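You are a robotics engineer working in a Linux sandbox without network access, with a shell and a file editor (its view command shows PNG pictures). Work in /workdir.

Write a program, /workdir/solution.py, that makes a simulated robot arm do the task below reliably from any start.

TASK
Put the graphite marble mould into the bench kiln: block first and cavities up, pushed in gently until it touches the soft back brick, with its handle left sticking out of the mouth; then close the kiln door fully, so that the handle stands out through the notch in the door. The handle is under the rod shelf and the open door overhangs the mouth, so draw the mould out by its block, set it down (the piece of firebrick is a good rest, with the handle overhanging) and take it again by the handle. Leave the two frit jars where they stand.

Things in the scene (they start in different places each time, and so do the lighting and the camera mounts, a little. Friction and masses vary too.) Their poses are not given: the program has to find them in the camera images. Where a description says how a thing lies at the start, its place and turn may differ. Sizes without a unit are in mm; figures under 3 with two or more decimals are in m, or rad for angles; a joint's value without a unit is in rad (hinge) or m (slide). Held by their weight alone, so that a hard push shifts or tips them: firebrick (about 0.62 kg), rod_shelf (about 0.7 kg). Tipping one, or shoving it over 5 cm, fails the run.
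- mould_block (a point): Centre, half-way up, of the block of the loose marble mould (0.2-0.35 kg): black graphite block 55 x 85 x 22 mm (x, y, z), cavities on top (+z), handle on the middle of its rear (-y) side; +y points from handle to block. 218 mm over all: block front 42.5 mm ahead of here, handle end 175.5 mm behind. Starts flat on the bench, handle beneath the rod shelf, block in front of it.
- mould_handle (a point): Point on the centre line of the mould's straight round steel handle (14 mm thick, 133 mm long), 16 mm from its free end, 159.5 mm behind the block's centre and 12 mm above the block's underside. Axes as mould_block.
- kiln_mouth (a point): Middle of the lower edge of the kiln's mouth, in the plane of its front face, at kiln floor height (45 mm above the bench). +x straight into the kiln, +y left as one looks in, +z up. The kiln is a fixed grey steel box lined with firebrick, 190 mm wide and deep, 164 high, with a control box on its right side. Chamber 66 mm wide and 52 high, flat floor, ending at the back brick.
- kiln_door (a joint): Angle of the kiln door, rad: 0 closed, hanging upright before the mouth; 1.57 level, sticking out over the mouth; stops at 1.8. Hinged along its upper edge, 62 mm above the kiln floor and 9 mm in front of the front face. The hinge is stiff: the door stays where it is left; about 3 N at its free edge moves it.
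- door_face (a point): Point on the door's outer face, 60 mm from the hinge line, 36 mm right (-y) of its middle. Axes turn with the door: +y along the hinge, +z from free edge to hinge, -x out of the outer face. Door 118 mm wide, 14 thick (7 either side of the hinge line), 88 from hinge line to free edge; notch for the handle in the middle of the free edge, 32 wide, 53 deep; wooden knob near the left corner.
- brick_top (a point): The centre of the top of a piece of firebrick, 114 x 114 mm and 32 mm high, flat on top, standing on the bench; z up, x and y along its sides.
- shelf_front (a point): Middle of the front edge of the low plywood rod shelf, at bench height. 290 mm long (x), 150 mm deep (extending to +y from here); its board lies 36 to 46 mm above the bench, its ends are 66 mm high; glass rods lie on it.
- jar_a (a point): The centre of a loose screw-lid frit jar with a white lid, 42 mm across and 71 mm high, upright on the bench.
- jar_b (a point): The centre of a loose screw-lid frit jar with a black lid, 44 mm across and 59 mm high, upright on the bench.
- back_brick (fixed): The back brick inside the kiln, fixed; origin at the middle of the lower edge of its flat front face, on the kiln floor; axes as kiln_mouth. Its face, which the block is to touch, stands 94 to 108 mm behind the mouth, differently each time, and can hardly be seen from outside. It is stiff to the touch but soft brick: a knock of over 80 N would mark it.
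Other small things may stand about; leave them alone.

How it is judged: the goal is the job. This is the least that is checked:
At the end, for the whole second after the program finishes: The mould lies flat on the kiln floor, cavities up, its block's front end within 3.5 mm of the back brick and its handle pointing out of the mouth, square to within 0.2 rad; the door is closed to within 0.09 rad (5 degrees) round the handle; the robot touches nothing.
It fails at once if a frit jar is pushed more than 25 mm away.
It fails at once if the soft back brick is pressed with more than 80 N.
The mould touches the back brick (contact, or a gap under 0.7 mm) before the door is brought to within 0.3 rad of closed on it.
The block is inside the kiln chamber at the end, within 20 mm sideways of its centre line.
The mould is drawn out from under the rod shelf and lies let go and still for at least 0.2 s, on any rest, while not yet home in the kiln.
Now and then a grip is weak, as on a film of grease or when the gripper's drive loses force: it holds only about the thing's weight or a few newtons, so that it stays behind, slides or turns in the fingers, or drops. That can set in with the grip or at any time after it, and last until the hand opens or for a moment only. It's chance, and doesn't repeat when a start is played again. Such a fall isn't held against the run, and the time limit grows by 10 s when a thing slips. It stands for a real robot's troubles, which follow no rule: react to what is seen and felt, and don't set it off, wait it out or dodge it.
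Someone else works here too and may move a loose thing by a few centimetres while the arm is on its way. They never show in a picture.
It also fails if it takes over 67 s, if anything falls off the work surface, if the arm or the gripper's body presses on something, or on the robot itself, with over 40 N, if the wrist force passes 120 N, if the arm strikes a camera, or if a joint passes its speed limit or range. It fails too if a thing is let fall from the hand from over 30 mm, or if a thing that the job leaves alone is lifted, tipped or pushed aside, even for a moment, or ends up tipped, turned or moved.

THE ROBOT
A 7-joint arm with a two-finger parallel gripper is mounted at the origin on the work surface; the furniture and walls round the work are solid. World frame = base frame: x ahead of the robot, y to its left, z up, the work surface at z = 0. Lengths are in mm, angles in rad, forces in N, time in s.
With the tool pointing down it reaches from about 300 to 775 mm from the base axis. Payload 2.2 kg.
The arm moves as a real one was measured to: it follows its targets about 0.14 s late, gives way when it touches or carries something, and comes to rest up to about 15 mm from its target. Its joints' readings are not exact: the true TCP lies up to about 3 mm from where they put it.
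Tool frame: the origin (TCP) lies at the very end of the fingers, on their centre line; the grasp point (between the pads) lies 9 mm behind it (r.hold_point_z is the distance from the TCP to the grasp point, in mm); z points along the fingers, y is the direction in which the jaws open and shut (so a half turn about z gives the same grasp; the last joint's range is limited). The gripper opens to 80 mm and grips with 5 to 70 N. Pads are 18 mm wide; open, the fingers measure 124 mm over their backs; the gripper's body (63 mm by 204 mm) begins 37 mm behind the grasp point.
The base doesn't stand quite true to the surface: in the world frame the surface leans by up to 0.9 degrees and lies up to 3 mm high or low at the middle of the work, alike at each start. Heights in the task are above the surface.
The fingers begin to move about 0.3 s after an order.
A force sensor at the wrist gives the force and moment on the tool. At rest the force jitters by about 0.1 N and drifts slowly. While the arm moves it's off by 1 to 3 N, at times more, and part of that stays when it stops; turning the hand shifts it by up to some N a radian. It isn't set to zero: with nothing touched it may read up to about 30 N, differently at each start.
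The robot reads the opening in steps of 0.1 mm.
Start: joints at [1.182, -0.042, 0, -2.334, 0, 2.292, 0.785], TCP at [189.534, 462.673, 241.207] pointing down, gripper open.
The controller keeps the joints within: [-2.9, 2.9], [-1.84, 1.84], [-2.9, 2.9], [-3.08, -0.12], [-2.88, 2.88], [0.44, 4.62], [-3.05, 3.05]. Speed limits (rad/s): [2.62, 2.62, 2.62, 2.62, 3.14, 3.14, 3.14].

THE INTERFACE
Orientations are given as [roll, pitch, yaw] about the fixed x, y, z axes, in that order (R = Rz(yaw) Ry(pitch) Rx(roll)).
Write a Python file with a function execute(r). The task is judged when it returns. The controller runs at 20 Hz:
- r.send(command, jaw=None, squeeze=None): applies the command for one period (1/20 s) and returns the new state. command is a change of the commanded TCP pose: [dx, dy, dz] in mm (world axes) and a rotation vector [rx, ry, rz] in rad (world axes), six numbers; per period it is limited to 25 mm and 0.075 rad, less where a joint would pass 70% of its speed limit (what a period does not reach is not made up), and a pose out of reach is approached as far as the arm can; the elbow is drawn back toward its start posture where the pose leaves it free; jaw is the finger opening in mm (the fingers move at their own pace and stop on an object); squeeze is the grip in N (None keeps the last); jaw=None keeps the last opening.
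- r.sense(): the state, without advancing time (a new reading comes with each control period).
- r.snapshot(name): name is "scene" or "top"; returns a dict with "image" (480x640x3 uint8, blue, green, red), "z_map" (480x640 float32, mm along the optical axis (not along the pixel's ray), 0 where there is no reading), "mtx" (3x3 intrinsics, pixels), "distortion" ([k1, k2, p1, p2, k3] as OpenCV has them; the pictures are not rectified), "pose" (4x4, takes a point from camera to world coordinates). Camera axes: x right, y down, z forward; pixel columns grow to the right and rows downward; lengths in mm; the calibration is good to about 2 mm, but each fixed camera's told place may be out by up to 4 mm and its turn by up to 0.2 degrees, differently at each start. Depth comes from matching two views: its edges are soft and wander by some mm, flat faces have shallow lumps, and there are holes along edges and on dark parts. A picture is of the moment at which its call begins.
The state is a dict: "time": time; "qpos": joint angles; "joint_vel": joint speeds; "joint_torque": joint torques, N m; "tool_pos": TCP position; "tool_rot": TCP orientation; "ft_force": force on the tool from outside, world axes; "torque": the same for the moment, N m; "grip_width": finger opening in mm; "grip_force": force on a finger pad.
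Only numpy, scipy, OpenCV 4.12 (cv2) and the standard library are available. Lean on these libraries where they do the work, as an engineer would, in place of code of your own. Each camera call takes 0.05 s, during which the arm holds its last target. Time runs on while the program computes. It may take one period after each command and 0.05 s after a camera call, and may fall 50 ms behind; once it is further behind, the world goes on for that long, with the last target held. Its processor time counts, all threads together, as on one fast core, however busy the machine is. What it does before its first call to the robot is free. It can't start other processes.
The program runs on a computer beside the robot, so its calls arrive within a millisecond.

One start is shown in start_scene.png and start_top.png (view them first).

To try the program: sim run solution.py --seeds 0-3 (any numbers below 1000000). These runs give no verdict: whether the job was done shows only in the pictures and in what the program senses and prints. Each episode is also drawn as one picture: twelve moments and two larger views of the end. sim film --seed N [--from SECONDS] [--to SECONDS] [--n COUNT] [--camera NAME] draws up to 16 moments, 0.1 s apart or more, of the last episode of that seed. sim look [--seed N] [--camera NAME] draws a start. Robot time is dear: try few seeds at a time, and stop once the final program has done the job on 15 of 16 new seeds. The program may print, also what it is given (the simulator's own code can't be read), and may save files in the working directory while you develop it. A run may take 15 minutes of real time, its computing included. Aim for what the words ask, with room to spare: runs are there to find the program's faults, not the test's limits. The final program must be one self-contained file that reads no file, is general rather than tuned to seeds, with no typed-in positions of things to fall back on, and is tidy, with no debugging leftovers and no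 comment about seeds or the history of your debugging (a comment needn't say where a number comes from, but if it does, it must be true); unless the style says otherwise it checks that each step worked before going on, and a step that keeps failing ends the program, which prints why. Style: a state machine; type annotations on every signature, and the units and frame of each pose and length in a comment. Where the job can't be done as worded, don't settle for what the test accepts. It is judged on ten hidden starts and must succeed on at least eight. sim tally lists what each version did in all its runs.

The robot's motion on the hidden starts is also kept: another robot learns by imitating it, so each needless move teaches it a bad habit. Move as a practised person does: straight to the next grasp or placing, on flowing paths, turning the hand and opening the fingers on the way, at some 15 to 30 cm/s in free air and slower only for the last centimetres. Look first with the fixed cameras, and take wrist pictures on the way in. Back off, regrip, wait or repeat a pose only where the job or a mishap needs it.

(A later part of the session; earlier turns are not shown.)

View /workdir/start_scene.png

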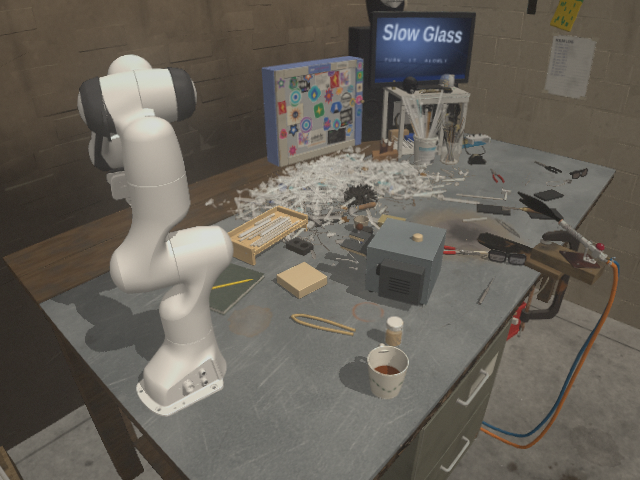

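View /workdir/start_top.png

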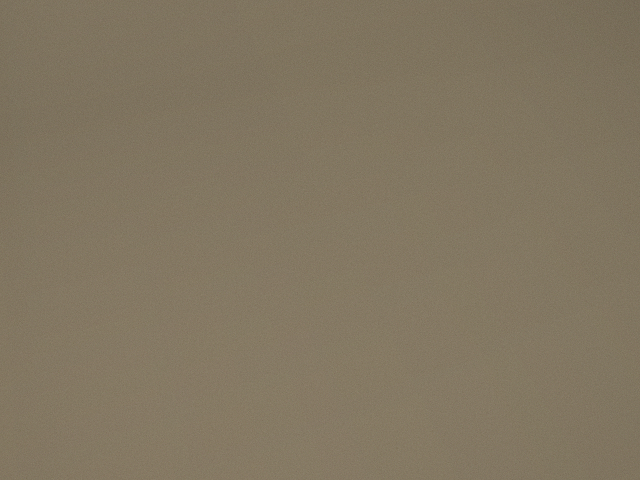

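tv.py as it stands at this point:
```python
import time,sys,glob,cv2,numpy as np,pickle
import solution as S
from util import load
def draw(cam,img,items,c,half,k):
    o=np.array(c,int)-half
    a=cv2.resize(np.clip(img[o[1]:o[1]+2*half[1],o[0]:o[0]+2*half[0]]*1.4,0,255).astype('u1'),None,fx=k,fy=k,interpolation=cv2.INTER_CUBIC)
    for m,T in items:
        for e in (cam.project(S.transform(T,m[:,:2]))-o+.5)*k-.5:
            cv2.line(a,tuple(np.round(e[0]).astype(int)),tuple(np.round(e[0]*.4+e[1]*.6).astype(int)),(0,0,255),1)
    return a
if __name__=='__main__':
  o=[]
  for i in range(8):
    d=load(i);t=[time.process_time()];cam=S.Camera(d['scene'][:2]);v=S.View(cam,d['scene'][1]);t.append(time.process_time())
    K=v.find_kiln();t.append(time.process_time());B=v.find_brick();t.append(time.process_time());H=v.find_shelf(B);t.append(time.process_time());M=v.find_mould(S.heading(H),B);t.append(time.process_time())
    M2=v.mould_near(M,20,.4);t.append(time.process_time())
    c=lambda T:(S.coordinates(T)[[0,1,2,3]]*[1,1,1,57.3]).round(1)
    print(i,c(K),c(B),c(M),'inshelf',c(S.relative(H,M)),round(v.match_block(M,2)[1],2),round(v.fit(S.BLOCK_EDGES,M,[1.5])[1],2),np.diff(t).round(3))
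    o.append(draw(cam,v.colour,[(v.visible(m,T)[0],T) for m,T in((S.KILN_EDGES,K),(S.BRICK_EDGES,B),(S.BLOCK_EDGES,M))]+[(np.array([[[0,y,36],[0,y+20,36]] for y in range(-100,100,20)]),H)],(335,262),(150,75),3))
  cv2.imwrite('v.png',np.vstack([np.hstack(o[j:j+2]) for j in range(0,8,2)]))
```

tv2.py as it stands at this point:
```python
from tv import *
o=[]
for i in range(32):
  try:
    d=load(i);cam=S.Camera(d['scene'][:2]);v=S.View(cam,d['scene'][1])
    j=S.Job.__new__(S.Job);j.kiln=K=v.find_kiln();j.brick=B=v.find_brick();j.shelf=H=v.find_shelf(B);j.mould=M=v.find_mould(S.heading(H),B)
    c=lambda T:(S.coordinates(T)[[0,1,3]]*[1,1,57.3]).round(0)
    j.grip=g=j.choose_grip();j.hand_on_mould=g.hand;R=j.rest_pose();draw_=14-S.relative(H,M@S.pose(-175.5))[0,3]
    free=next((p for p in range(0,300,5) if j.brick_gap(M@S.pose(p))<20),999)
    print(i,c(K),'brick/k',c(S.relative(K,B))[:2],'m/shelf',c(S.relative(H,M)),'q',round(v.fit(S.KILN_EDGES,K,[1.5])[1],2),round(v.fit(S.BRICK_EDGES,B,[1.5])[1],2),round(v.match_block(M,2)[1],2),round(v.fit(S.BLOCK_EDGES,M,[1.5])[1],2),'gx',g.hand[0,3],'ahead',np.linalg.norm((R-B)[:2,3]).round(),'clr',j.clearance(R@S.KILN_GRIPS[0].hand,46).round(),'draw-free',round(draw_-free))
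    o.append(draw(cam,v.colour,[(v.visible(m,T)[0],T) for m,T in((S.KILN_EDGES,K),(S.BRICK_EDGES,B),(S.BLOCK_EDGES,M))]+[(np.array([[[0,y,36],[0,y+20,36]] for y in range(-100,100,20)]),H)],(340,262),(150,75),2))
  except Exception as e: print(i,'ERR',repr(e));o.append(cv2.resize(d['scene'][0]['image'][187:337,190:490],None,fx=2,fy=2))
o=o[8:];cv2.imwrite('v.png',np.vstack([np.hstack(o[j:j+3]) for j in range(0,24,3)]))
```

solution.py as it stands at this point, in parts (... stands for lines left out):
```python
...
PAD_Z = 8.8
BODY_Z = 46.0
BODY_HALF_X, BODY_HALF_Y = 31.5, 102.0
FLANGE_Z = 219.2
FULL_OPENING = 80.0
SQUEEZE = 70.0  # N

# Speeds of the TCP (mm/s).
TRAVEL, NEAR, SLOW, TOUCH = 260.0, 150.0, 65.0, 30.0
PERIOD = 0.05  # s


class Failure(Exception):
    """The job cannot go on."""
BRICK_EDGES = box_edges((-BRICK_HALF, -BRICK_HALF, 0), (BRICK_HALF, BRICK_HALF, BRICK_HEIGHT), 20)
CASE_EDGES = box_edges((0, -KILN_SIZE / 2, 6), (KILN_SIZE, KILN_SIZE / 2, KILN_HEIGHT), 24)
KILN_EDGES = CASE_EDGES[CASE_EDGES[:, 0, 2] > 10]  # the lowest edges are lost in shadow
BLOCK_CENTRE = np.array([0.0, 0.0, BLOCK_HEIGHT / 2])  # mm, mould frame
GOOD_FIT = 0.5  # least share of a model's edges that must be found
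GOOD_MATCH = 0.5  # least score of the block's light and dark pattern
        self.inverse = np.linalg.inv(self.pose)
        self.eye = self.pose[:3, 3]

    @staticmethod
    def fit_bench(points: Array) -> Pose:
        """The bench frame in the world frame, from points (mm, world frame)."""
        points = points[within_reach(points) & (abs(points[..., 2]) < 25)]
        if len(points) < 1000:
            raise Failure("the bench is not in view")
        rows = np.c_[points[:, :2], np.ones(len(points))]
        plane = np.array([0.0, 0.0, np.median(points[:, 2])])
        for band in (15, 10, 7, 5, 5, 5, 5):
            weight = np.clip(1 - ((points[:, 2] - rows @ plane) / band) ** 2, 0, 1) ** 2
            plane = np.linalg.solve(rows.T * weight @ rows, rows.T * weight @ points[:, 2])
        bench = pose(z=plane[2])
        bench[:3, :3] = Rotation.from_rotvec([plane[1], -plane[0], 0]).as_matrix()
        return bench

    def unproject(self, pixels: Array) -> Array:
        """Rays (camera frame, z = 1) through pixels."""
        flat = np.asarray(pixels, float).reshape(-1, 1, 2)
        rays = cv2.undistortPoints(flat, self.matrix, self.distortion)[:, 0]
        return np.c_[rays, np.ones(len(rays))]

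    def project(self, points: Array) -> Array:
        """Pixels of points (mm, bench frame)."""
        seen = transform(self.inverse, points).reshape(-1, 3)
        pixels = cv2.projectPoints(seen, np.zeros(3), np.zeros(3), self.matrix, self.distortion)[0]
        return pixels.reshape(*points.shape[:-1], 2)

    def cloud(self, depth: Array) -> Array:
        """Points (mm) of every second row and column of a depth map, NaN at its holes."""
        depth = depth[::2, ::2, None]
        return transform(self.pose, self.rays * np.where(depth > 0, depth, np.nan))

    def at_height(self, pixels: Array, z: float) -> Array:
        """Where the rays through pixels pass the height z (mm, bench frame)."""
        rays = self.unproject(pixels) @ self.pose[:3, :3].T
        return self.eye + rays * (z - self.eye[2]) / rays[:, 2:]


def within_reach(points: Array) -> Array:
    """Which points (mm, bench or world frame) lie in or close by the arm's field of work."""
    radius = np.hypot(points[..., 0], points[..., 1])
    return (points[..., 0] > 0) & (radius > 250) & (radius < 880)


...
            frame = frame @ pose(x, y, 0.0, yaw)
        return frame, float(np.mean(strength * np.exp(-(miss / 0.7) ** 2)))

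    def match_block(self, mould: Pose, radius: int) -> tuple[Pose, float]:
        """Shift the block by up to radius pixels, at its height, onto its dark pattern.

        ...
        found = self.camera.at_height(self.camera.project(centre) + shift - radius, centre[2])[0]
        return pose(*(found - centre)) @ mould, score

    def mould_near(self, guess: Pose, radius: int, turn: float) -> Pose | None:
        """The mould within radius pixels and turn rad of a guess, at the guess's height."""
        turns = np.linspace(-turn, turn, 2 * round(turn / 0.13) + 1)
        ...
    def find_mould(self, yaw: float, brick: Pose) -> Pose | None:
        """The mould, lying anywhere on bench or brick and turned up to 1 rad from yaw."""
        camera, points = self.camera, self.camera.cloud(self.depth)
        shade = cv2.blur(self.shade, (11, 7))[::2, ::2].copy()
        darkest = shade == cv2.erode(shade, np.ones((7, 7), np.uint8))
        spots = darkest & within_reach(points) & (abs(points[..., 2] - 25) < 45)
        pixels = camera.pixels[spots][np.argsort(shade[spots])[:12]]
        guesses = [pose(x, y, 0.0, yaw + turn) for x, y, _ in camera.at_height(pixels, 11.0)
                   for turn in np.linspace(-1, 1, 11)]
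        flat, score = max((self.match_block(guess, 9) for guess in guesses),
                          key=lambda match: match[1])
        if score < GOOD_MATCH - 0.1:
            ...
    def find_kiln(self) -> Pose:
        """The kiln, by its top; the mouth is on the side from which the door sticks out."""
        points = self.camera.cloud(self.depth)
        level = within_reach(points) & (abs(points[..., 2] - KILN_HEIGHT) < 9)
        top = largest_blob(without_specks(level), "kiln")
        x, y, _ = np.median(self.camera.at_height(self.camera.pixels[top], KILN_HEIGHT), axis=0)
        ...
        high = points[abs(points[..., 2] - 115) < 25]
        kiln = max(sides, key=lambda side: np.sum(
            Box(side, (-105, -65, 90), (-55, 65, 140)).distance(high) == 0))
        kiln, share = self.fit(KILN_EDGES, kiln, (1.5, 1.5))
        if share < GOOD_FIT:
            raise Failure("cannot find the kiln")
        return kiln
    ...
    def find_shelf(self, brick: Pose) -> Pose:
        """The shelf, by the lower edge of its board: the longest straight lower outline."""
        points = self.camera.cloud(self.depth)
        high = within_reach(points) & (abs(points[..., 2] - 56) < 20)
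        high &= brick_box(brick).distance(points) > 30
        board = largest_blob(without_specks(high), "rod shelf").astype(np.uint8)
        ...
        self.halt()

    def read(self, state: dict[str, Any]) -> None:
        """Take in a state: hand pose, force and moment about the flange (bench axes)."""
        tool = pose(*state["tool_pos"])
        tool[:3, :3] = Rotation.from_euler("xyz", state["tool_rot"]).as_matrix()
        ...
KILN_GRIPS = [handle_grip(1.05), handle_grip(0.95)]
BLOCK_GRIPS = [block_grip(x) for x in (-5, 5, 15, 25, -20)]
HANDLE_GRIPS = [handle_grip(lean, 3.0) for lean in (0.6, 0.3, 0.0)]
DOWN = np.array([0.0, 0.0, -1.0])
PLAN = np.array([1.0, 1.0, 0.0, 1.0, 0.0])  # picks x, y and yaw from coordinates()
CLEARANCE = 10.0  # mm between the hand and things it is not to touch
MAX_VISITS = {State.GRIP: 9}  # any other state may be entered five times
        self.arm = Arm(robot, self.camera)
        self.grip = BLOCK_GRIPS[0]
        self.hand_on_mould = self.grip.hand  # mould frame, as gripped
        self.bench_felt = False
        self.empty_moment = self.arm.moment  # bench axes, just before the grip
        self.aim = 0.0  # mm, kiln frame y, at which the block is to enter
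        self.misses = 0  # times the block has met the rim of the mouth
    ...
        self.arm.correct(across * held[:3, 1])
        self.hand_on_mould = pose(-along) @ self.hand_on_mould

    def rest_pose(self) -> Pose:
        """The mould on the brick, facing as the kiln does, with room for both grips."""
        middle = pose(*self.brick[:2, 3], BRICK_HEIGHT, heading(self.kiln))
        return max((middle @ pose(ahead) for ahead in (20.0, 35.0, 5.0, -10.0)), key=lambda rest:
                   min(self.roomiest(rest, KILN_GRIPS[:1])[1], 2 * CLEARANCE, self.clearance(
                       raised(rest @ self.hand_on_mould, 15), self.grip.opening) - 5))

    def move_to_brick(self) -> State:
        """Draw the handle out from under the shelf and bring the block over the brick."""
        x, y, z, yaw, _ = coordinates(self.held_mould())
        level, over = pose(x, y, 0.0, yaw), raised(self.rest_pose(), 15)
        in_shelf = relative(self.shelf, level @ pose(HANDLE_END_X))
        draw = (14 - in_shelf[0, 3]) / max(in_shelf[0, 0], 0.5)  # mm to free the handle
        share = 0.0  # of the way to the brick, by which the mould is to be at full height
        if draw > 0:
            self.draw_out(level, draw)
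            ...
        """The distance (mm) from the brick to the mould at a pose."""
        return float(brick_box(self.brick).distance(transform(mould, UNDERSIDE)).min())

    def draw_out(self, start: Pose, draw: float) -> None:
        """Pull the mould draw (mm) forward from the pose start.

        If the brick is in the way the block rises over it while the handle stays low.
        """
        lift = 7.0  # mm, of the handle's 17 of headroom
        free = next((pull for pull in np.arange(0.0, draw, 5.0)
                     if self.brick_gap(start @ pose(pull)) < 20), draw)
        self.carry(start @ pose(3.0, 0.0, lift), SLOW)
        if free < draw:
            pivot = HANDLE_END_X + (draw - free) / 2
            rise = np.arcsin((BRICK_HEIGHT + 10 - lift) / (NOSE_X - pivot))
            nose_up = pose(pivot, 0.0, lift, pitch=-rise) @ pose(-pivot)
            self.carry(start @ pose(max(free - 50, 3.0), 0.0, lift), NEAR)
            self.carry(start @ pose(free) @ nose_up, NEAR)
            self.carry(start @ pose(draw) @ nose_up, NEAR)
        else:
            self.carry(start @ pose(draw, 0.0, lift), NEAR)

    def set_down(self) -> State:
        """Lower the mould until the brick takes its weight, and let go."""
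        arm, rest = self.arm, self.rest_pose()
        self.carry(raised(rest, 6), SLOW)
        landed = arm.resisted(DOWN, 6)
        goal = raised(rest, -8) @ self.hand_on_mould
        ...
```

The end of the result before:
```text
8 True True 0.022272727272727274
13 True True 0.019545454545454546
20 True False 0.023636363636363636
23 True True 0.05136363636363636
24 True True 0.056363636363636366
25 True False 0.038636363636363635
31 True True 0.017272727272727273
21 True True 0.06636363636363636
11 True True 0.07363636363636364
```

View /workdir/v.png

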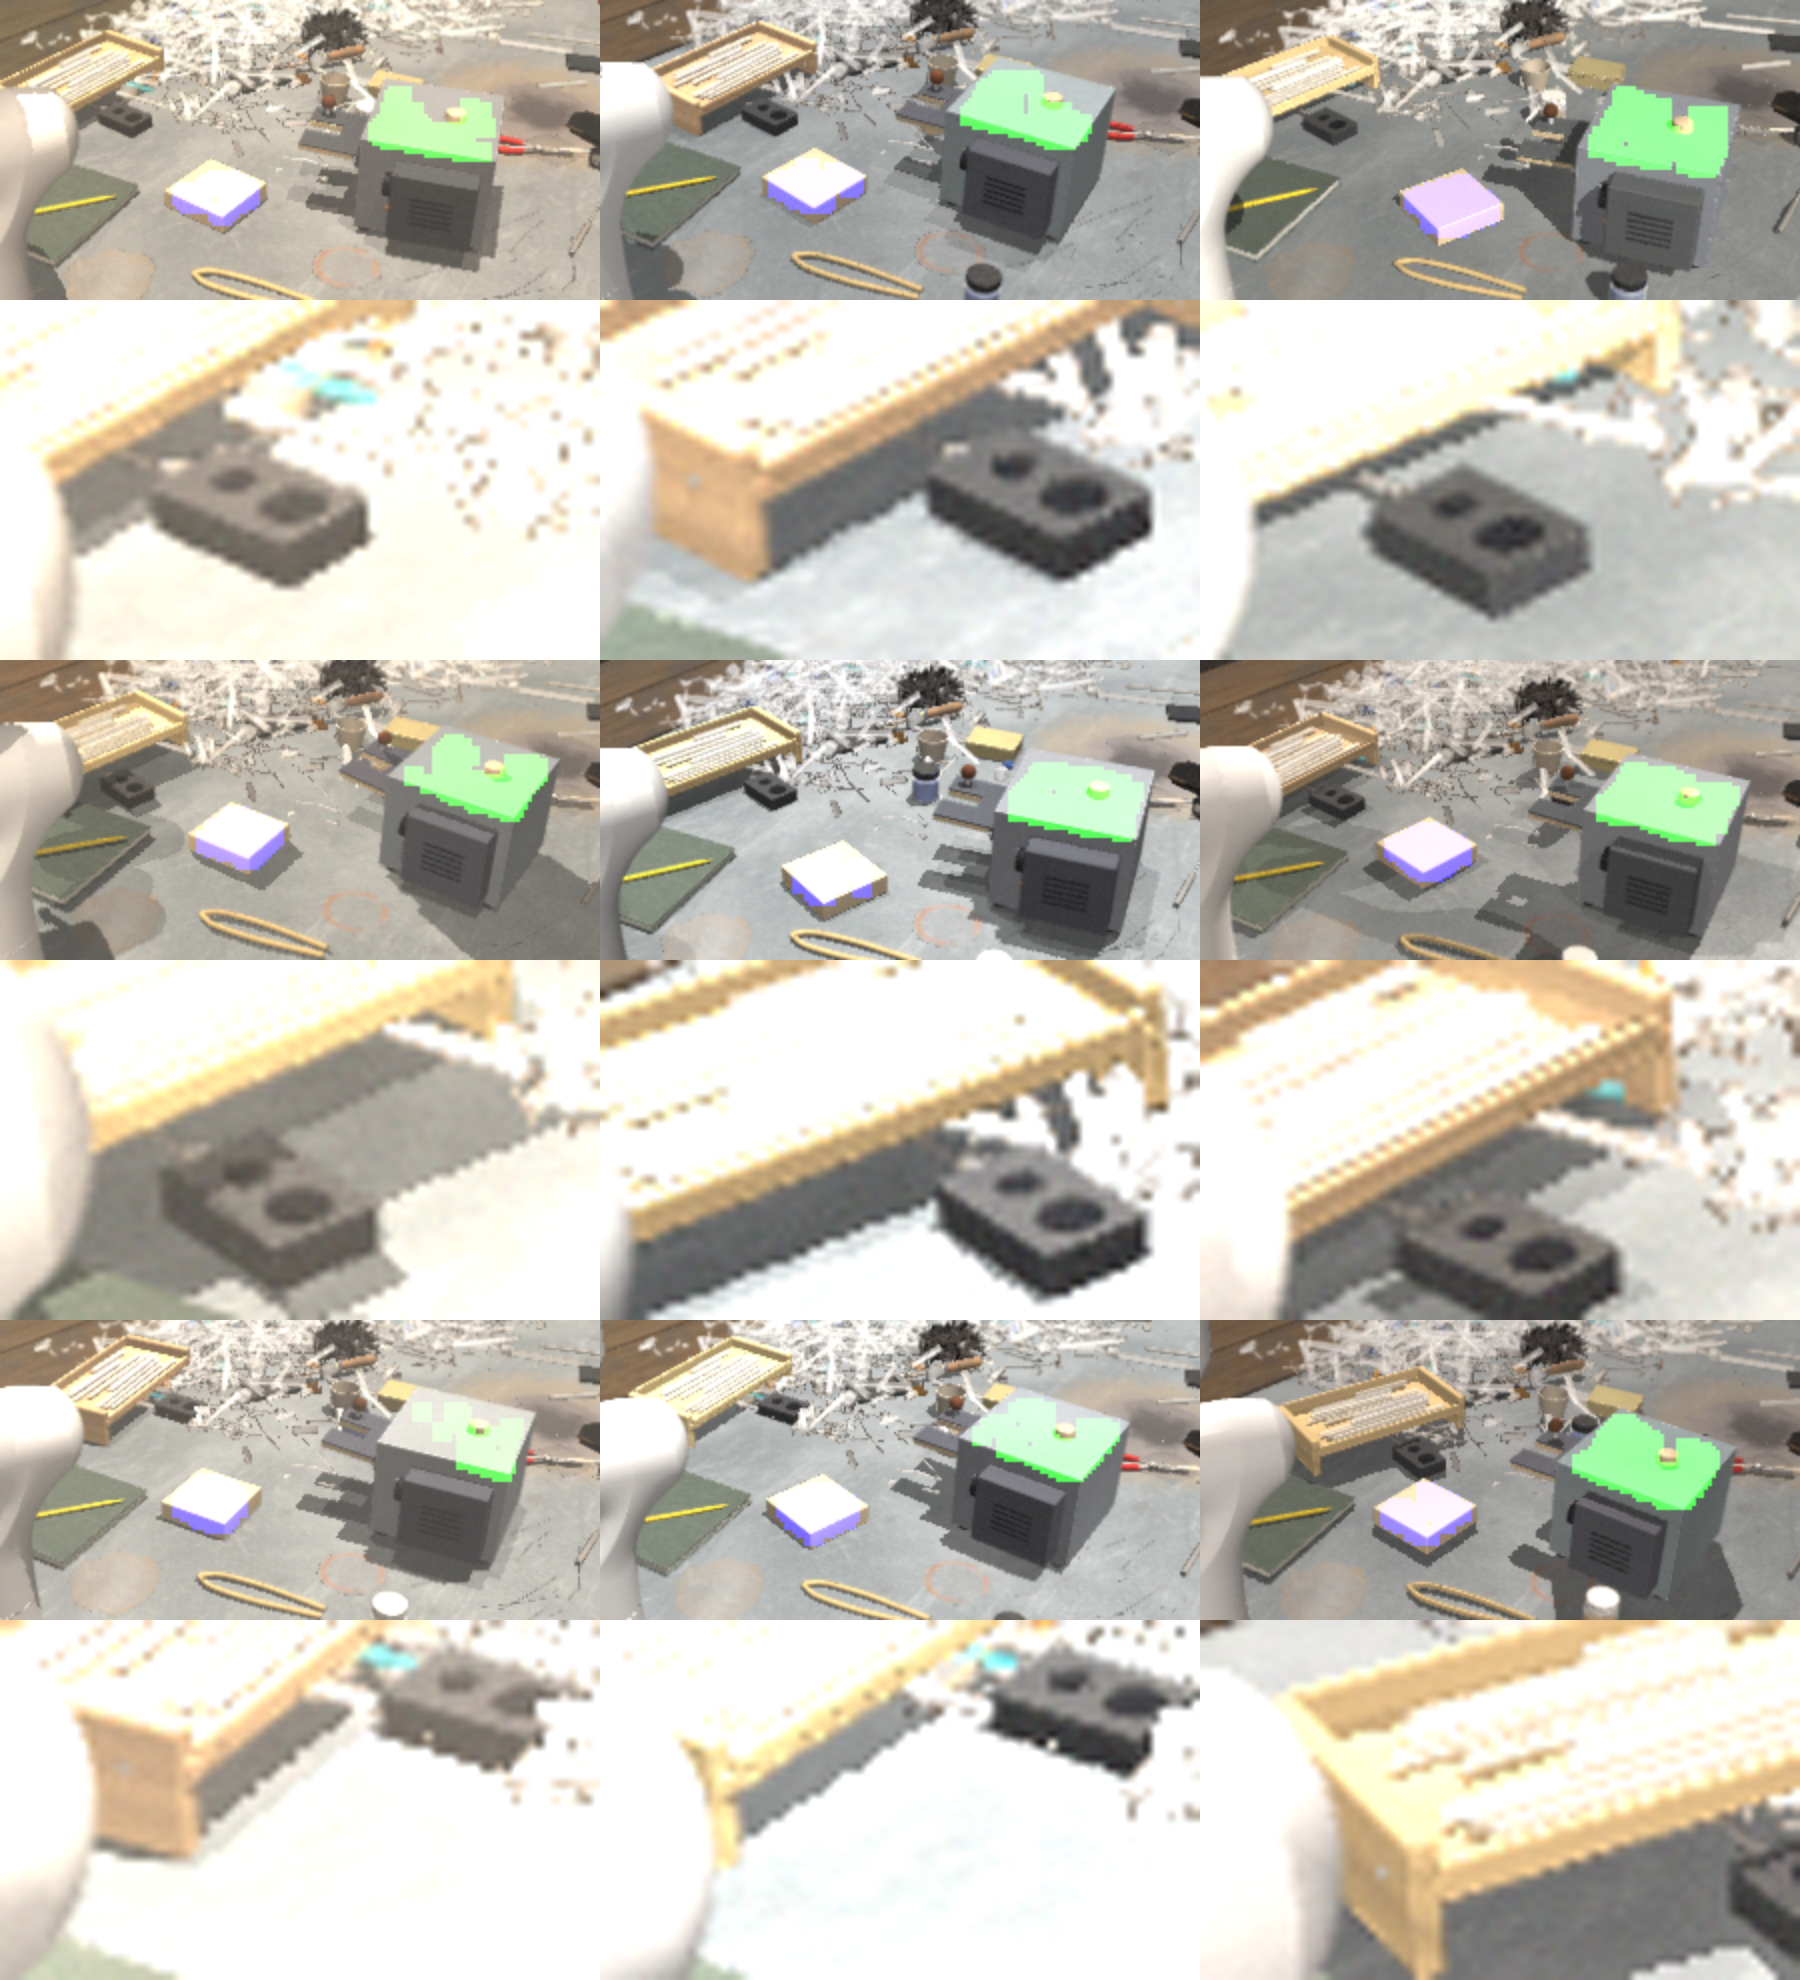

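```bash
cd /workdir; cat > ed.py <<'E'
s=open('solution.py').read()
def rep(a,b,n=1):
    global s
    assert s.count(a)==n,(s.count(a),a);s=s.replace(a,b)
def between(a,b,new):
    global s
    i=s.index(a);j=s.index(b,i);s=s[:i]+new+s[j:]
def save(): open('solution.py','w').write(s)
E
python3 - <<'E'
exec(open('ed.py').read())
rep('FLANGE_Z = 219.2\n','SENSOR_Z = 219.0  # the point about which the wrist sensor gives moments\n')
s=s.replace('FLANGE_Z','SENSOR_Z').replace('moment about the flange','moment at the wrist')
between('    def match_block','    def mould_near','''    @staticmethod
    def patches(image: Array, pixels: Array, radius: int) -> Array:
        """The squares of an image that reach radius pixels round each of some pixels."""
        size = 2 * radius + 1
        return np.array([cv2.getRectSubPix(image, (size, size), tuple(pixel)) for pixel in pixels])

    def best_shift(self, frame: Pose, centre: Array, scores: Array) -> tuple[Pose, float]:
        """A thing moved level so that its centre (mm, own frame) has the best pixel score."""
        _, score, _, pixel = cv2.minMaxLoc(scores)
        centre = transform(frame, centre)
        pixel = self.camera.project(centre) + pixel - len(scores) // 2
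        return pose(*self.camera.at_height(pixel, centre[2])[0] - centre) @ frame, score

    def match_kiln(self, kiln: Pose, radius: int) -> tuple[Pose, float]:
        """Shift the kiln by up to radius pixels to where most of its edges part two colours."""
        pixels, normal = self.across(self.visible(KILN_EDGES, kiln)[0], kiln)
        near, far = (self.patches(self.colour, pixels[:, 2] + way * normal, radius)
                     for way in (1.3, -1.3))
        scores = np.minimum(abs(near - far).sum(axis=3) / 25, 1).mean(axis=0)
        return self.best_shift(kiln, KILN_TOP, scores)

    def match_block(self, mould: Pose, radius: int) -> tuple[Pose, float]:
        """Shift the block by up to radius pixels onto its pattern; the score is -1 to 1.

        It is darker than its surroundings, and its sides and cavities than its top.
        """
        pieces, both_faces = self.visible(BLOCK_EDGES, mould)
        crease = both_faces & (np.sum(pieces[:, 2] * pieces[:, 3], axis=1) == 0)
        darker = np.where(crease[:, None], DOWN, pieces[:, 4])
        pixels, normal = self.across(pieces, mould)
        inside = self.camera.project(transform(mould, pieces[:, :2].mean(axis=1) + darker))
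        side = np.sum((inside - pixels[:, 2]) * normal, axis=1)
        probe = np.sign(side)[:, None] * normal
        dark, light = (self.patches(self.shade, pixels[:, 2] + way * probe, radius)
                       for way in (1.3, -1.3))
        full = np.where(both_faces, 0.15, 0.4)[:, None, None]
        scores = np.clip((light - dark) / full, -1, 1)[abs(side) > 0.02].mean(axis=0)
        return self.best_shift(mould, BLOCK_CENTRE, scores)

''')
rep("DOWN = np.array([0.0, 0.0, -1.0])\nPLAN","PLAN")
rep("PERIOD = 0.05  # s\n","PERIOD = 0.05  # s\nDOWN = np.array([0.0, 0.0, -1.0])\n")
rep("BLOCK_CENTRE = np","KILN_TOP = np.array([KILN_SIZE / 2, 0.0, KILN_HEIGHT])  # mm, kiln frame\nBLOCK_CENTRE = np")
between("        shade = cv2.blur(self.shade, (11, 7))","        flat, score","""        dark = (cv2.blur(self.shade, (41, 31)) - cv2.blur(self.shade, (15, 9)))[::2, ::2].copy()
        spots = (dark == cv2.dilate(dark, np.ones((7, 7), np.uint8))) & ~(points[..., 2] > 75)
        places = camera.at_height(camera.pixels[spots], BLOCK_CENTRE[2])[np.argsort(-dark[spots])]
        guesses = [pose(x, y, 0.0, yaw + turn) for x, y, _ in places[within_reach(places)][:12]
                   for turn in np.linspace(-0.9, 0.9, 9)]
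""")
between("        level = within_reach(points) & (abs(points[..., 2] - KILN_HEIGHT)","        sides = [","""        level = within_reach(points, 950) & (abs(points[..., 2] - KILN_HEIGHT) < 12)
        top = largest_blob(without_specks(level), "kiln")
        x, y, _ = self.camera.at_height(self.camera.pixels[top], KILN_HEIGHT).mean(axis=0)
        to_mouth = pose(-KILN_SIZE / 2)
        kiln, _ = max((self.match_kiln(pose(x, y, 0.0, yaw) @ to_mouth, 12)
                       for yaw in np.radians(np.arange(0, 90, 4))), key=lambda match: match[1])
""")
rep("kiln, (1.5, 1.5))\n        if share < GOOD_FIT:","kiln, (3, 2, 1.5, 1.5))\n        if share < GOOD_FIT:")
rep("def within_reach(points: Array) -> Array:\n    \"\"\"Which points (mm, bench or world frame) lie in or close by the arm's field of work.\"\"\"","def within_reach(points: Array, limit: float = 820.0) -> Array:\n    \"\"\"Which points (mm, bench or world frame) lie before the base, up to limit (mm) away.\"\"\"")
rep("(radius < 880)","(radius < limit)")
rep("high = within_reach(points) & (abs(points[..., 2] - 56)","high = within_reach(points, 880) & (abs(points[..., 2] - 56)")
between("    def rest_pose","    def move_to_brick",'''    def rest_pose(self) -> Pose:
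        """The mould on the brick with room for both grips, facing as the kiln does if it can."""
        best, most = self.brick, -np.inf
        for turn, ahead in product((0.0, -0.2, 0.2, -0.4, 0.4), (20.0, 32.0, 42.0, 5.0)):
            rest = pose(*self.brick[:2, 3], BRICK_HEIGHT, heading(self.kiln) + turn) @ pose(ahead)
            room = min(self.clearance(rest @ KILN_GRIPS[0].hand, KILN_GRIPS[0].opening),
                       self.clearance(raised(rest @ self.hand_on_mould, 12), self.grip.opening))
            if room > most:
                best, most = rest, room
            if room >= CLEARANCE:
                break
        return best

''')
between("    def draw_out","    def set_down",'''    def draw_out(self, start: Pose, draw: float) -> None:
        """Pull the mould draw (mm) forward from the pose start.

        If the brick is in the way the mould is drawn nose up, along a slope that passes
        under the shelf's edge and over the brick's.
        """
        lift, margin = 7.0, 18.0  # mm: of the handle's 17 of headroom; from block to brick
        free = next((pull for pull in np.arange(0.0, draw, 4.0)
                     if self.brick_gap(start @ pose(pull)) < margin), draw)
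        if free >= draw:
            self.carry(start @ pose(3.0, 0.0, lift), SLOW)
            self.carry(start @ pose(draw, 0.0, lift), NEAR)
            return
        length, nose_z = NOSE_X - HANDLE_END_X, BRICK_HEIGHT + 7  # mm
        under = max(draw - free - 2 * margin, 0.0)  # mm of handle, as the nose gets to the brick
        slope = min((nose_z - lift) / (length - under), (nose_z + 3) / length)
        nose_up = pose(NOSE_X, 0.0, nose_z, pitch=-np.arcsin(slope)) @ pose(-NOSE_X)
        self.carry(start @ pose(min(free, 3.0), 0.0, lift / 2), SLOW)
        self.carry(start @ pose(max(free - 50, min(free, 3.0)), 0.0, lift), NEAR)
        self.carry(start @ pose(free + 4) @ nose_up, NEAR * 0.8)
        self.carry(start @ pose(draw + 4, 0.0, slope * under) @ nose_up, NEAR * 0.8)

''')
rep("        level, over = pose(x, y, 0.0, yaw), raised(self.rest_pose(), 15)","        self.rest = self.rest_pose()\n        level, over = pose(x, y, 0.0, yaw), raised(self.rest, 15)")
rep("arm, rest = self.arm, self.rest_pose()","arm, rest = self.arm, self.rest")
rep("        self.bench_felt = False\n","        self.rest = self.rest_pose()  # where the mould is to be set down\n        self.bench_felt = False\n")
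save()
E
sed -i "s/'clr'/'turn',round(S.heading(R)-S.heading(K),1),'clr'/" tv2.py; OMP_NUM_THREADS=1 OPENBLAS_NUM_THREADS=1 python3 tv.py | head -2; python3 tv2.py
```

View /workdir/v.png

```text
0 [643.6 -77.8   0.  -82.9] [464.8 107.2   0.   -2.9] [ 525.1  321.6    0.  -103.2] inshelf [59.3 16.6  0.  -4.8] 0.92 0.79 [0.032 0.062 0.033 0.026 0.224 0.02 ]
1 [ 620.8 -159.     0.   -61.2] [436.5  -6.5   0.   81. ] [456.5 323.3   0.  -75.1] inshelf [ 48.8 -49.3   0.   -0.4] 0.93 0.79 [0.036 0.056 0.03  0.024 0.226 0.021]
0 [644. -78. -83.] brick/k [-206. -155.] m/shelf [59. 17. -5.] q 0.81 0.74 0.92 0.79 gx -5.0 ahead 20.0 turn 0.0 clr 13.0 draw-free 35
1 [ 621. -159.  -61.] brick/k [-222.  -88.] m/shelf [ 49. -49.  -0.] q 0.78 0.71 0.93 0.79 gx -5.0 ahead 20.0 turn 0.0 clr 35.0 draw-free -84
2 [626. -83. -81.] brick/k [-214. -120.] m/shelf [51. -6.  2.] q 0.85 0.73 0.82 0.8 gx -5.0 ahead 32.0 turn 0.0 clr 10.0 draw-free 53
3 [ 590. -193.  -70.] brick/k [-244.  -87.] m/shelf [53. -3.  4.] q 0.73 0.87 0.87 0.85 gx 5.0 ahead 20.0 turn 0.0 clr 35.0 draw-free -863
4 [ 671. -124.  -81.] brick/k [-221. -153.] m/shelf [ 51. -19.  -3.] q 0.85 0.88 0.88 0.78 gx 5.0 ahead 20.0 turn 0.0 clr 35.0 draw-free -22
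5 [ 628. -108.  -76.] brick/k [-201. -162.] m/shelf [48. -2.  5.] q 0.79 0.79 0.86 0.85 gx 5.0 ahead 20.0 turn 0.0 clr 35.0 draw-free -29
6 [647. -96. -74.] brick/k [-214. -158.] m/shelf [49. -3.  3.] q 0.76 0.73 0.9 0.79 gx 5.0 ahead 32.0 turn 0.0 clr 10.0 draw-free -858
7 [610. -93. -78.] brick/k [-201. -126.] m/shelf [ 54. -58.   0.] q 0.83 0.86 0.83 0.85 gx -5.0 ahead 20.0 turn 0.0 clr 17.0 draw-free 36
8 [624. -96. -65.] brick/k [-218.  -92.] m/shelf [ 55. -18.  -2.] q 0.75 0.85 0.87 0.8 gx -5.0 ahead 20.0 turn 0.0 clr 35.0 draw-free -26
9 [ 662. -117.  -66.] brick/k [-266.  -97.] m/shelf [ 52. -33.   2.] q 0.86 0.78 0.87 0.76 gx -5.0 ahead 20.0 turn 0.0 clr 35.0 draw-free 8
10 [ 656. -148.  -79.] brick/k [-240. -190.] m/shelf [ 48. -18.   4.] q 0.78 0.62 0.87 0.76 gx 5.0 ahead 20.0 turn 0.0 clr 27.0 draw-free 21
11 [ 586. -114.  -82.] brick/k [-195. -139.] m/shelf [56. 51.  3.] q 0.9 0.74 0.91 0.79 gx -5.0 ahead 42.0 turn -0.4 clr 9.0 draw-free 108
12 [ 636. -166.  -79.] brick/k [-206. -144.] m/shelf [ 58. -17.  -0.] q 0.72 0.85 0.94 0.83 gx -5.0 ahead 20.0 turn 0.0 clr 35.0 draw-free -69
13 [635. -75. -77.] brick/k [-175. -171.] m/shelf [55.  2. -1.] q 0.71 0.86 0.9 0.82 gx -5.0 ahead 42.0 turn 0.2 clr 13.0 draw-free 45
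14 [ 632. -165.  -63.] brick/k [-265.  -87.] m/shelf [52. -2. -0.] q 0.77 0.71 0.87 0.76 gx -5.0 ahead 20.0 turn 0.0 clr 35.0 draw-free -72
15 [643. -46. -82.] brick/k [-166. -189.] m/shelf [50.  5.  5.] q 0.73 0.79 0.93 0.81 gx 5.0 ahead 42.0 turn 0.0 clr 10.0 draw-free -860
16 [ 649. -115.  -75.] brick/k [-197. -129.] m/shelf [51.  9.  6.] q 0.77 0.77 0.87 0.8 gx 5.0 ahead 20.0 turn 0.0 clr 35.0 draw-free 7
17 [ 660. -148.  -75.] brick/k [-243. -139.] m/shelf [ 50. -32.   2.] q 0.76 0.83 0.9 0.79 gx -5.0 ahead 20.0 turn 0.0 clr 35.0 draw-free -31
18 [ 664. -125.  -81.] brick/k [-193. -145.] m/shelf [ 48. -33.  -8.] q 0.85 0.8 0.83 0.82 gx 15.0 ahead 20.0 turn 0.0 clr 35.0 draw-free -45
19 [ 634. -107.  -81.] brick/k [-173. -168.] m/shelf [ 51. -49.   3.] q 0.84 0.75 0.88 0.8 gx -5.0 ahead 20.0 turn 0.0 clr 35.0 draw-free -17
20 [ 583. -163.  -71.] brick/k [-191.  -87.] m/shelf [ 55. -21.   1.] q 0.59 0.74 0.96 0.82 gx -5.0 ahead 20.0 turn 0.0 clr 35.0 draw-free -65
21 [643. -81. -81.] brick/k [-179. -197.] m/shelf [55. 71.  3.] q 0.89 0.81 0.77 0.74 gx -5.0 ahead 20.0 turn 0.0 clr 27.0 draw-free -865
22 [ 607. -156.  -68.] brick/k [-218.  -93.] m/shelf [ 55. -44.   4.] q 0.72 0.72 0.85 0.76 gx -5.0 ahead 20.0 turn 0.0 clr 35.0 draw-free -66
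23 [ 662. -123.  -80.] brick/k [-208. -167.] m/shelf [ 53. -39.  -1.] q 0.78 0.78 0.83 0.74 gx -5.0 ahead 20.0 turn 0.0 clr 23.0 draw-free 12
24 [ 614. -169.  -71.] brick/k [-224. -132.] m/shelf [58. 35.  1.] q 0.75 0.77 0.87 0.83 gx -5.0 ahead 20.0 turn 0.0 clr 35.0 draw-free -34
25 [ 616. -142.  -74.] brick/k [-248.  -93.] m/shelf [ 50. -34.   0.] q 0.76 0.71 0.87 0.78 gx -5.0 ahead 20.0 turn 0.0 clr 10.0 draw-free 30
26 [ 583. -122.  -67.] brick/k [-259.  -69.] m/shelf [54.  5. -4.] q 0.74 0.76 0.93 0.81 gx -5.0 ahead 20.0 turn 0.0 clr 25.0 draw-free -20
27 [ 628. -146.  -76.] brick/k [-207. -131.] m/shelf [ 48. -14.  -2.] q 0.75 0.89 0.86 0.82 gx 5.0 ahead 20.0 turn 0.0 clr 35.0 draw-free -28
28 [ 659. -101.  -83.] brick/k [-180. -210.] m/shelf [58. 40. -4.] q 0.72 0.81 0.94 0.76 gx -5.0 ahead 32.0 turn 0.0 clr 14.0 draw-free 6
29 [ 576. -175.  -77.] brick/k [-195.  -99.] m/shelf [47. 60. -4.] q 0.73 0.72 0.91 0.85 gx 5.0 ahead 20.0 turn 0.0 clr 35.0 draw-free -63
30 [ 577. -113.  -69.] brick/k [-235.  -73.] m/shelf [51. 69.  4.] q 0.79 0.71 0.97 0.82 gx 5.0 ahead 32.0 turn 0.0 clr 14.0 draw-free -861
31 [ 644. -109.  -72.] brick/k [-241. -149.] m/shelf [56. 42. -4.] q 0.68 0.85 0.64 0.69 gx -5.0 ahead 42.0 turn 0.0 clr 11.0 draw-free -866
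```

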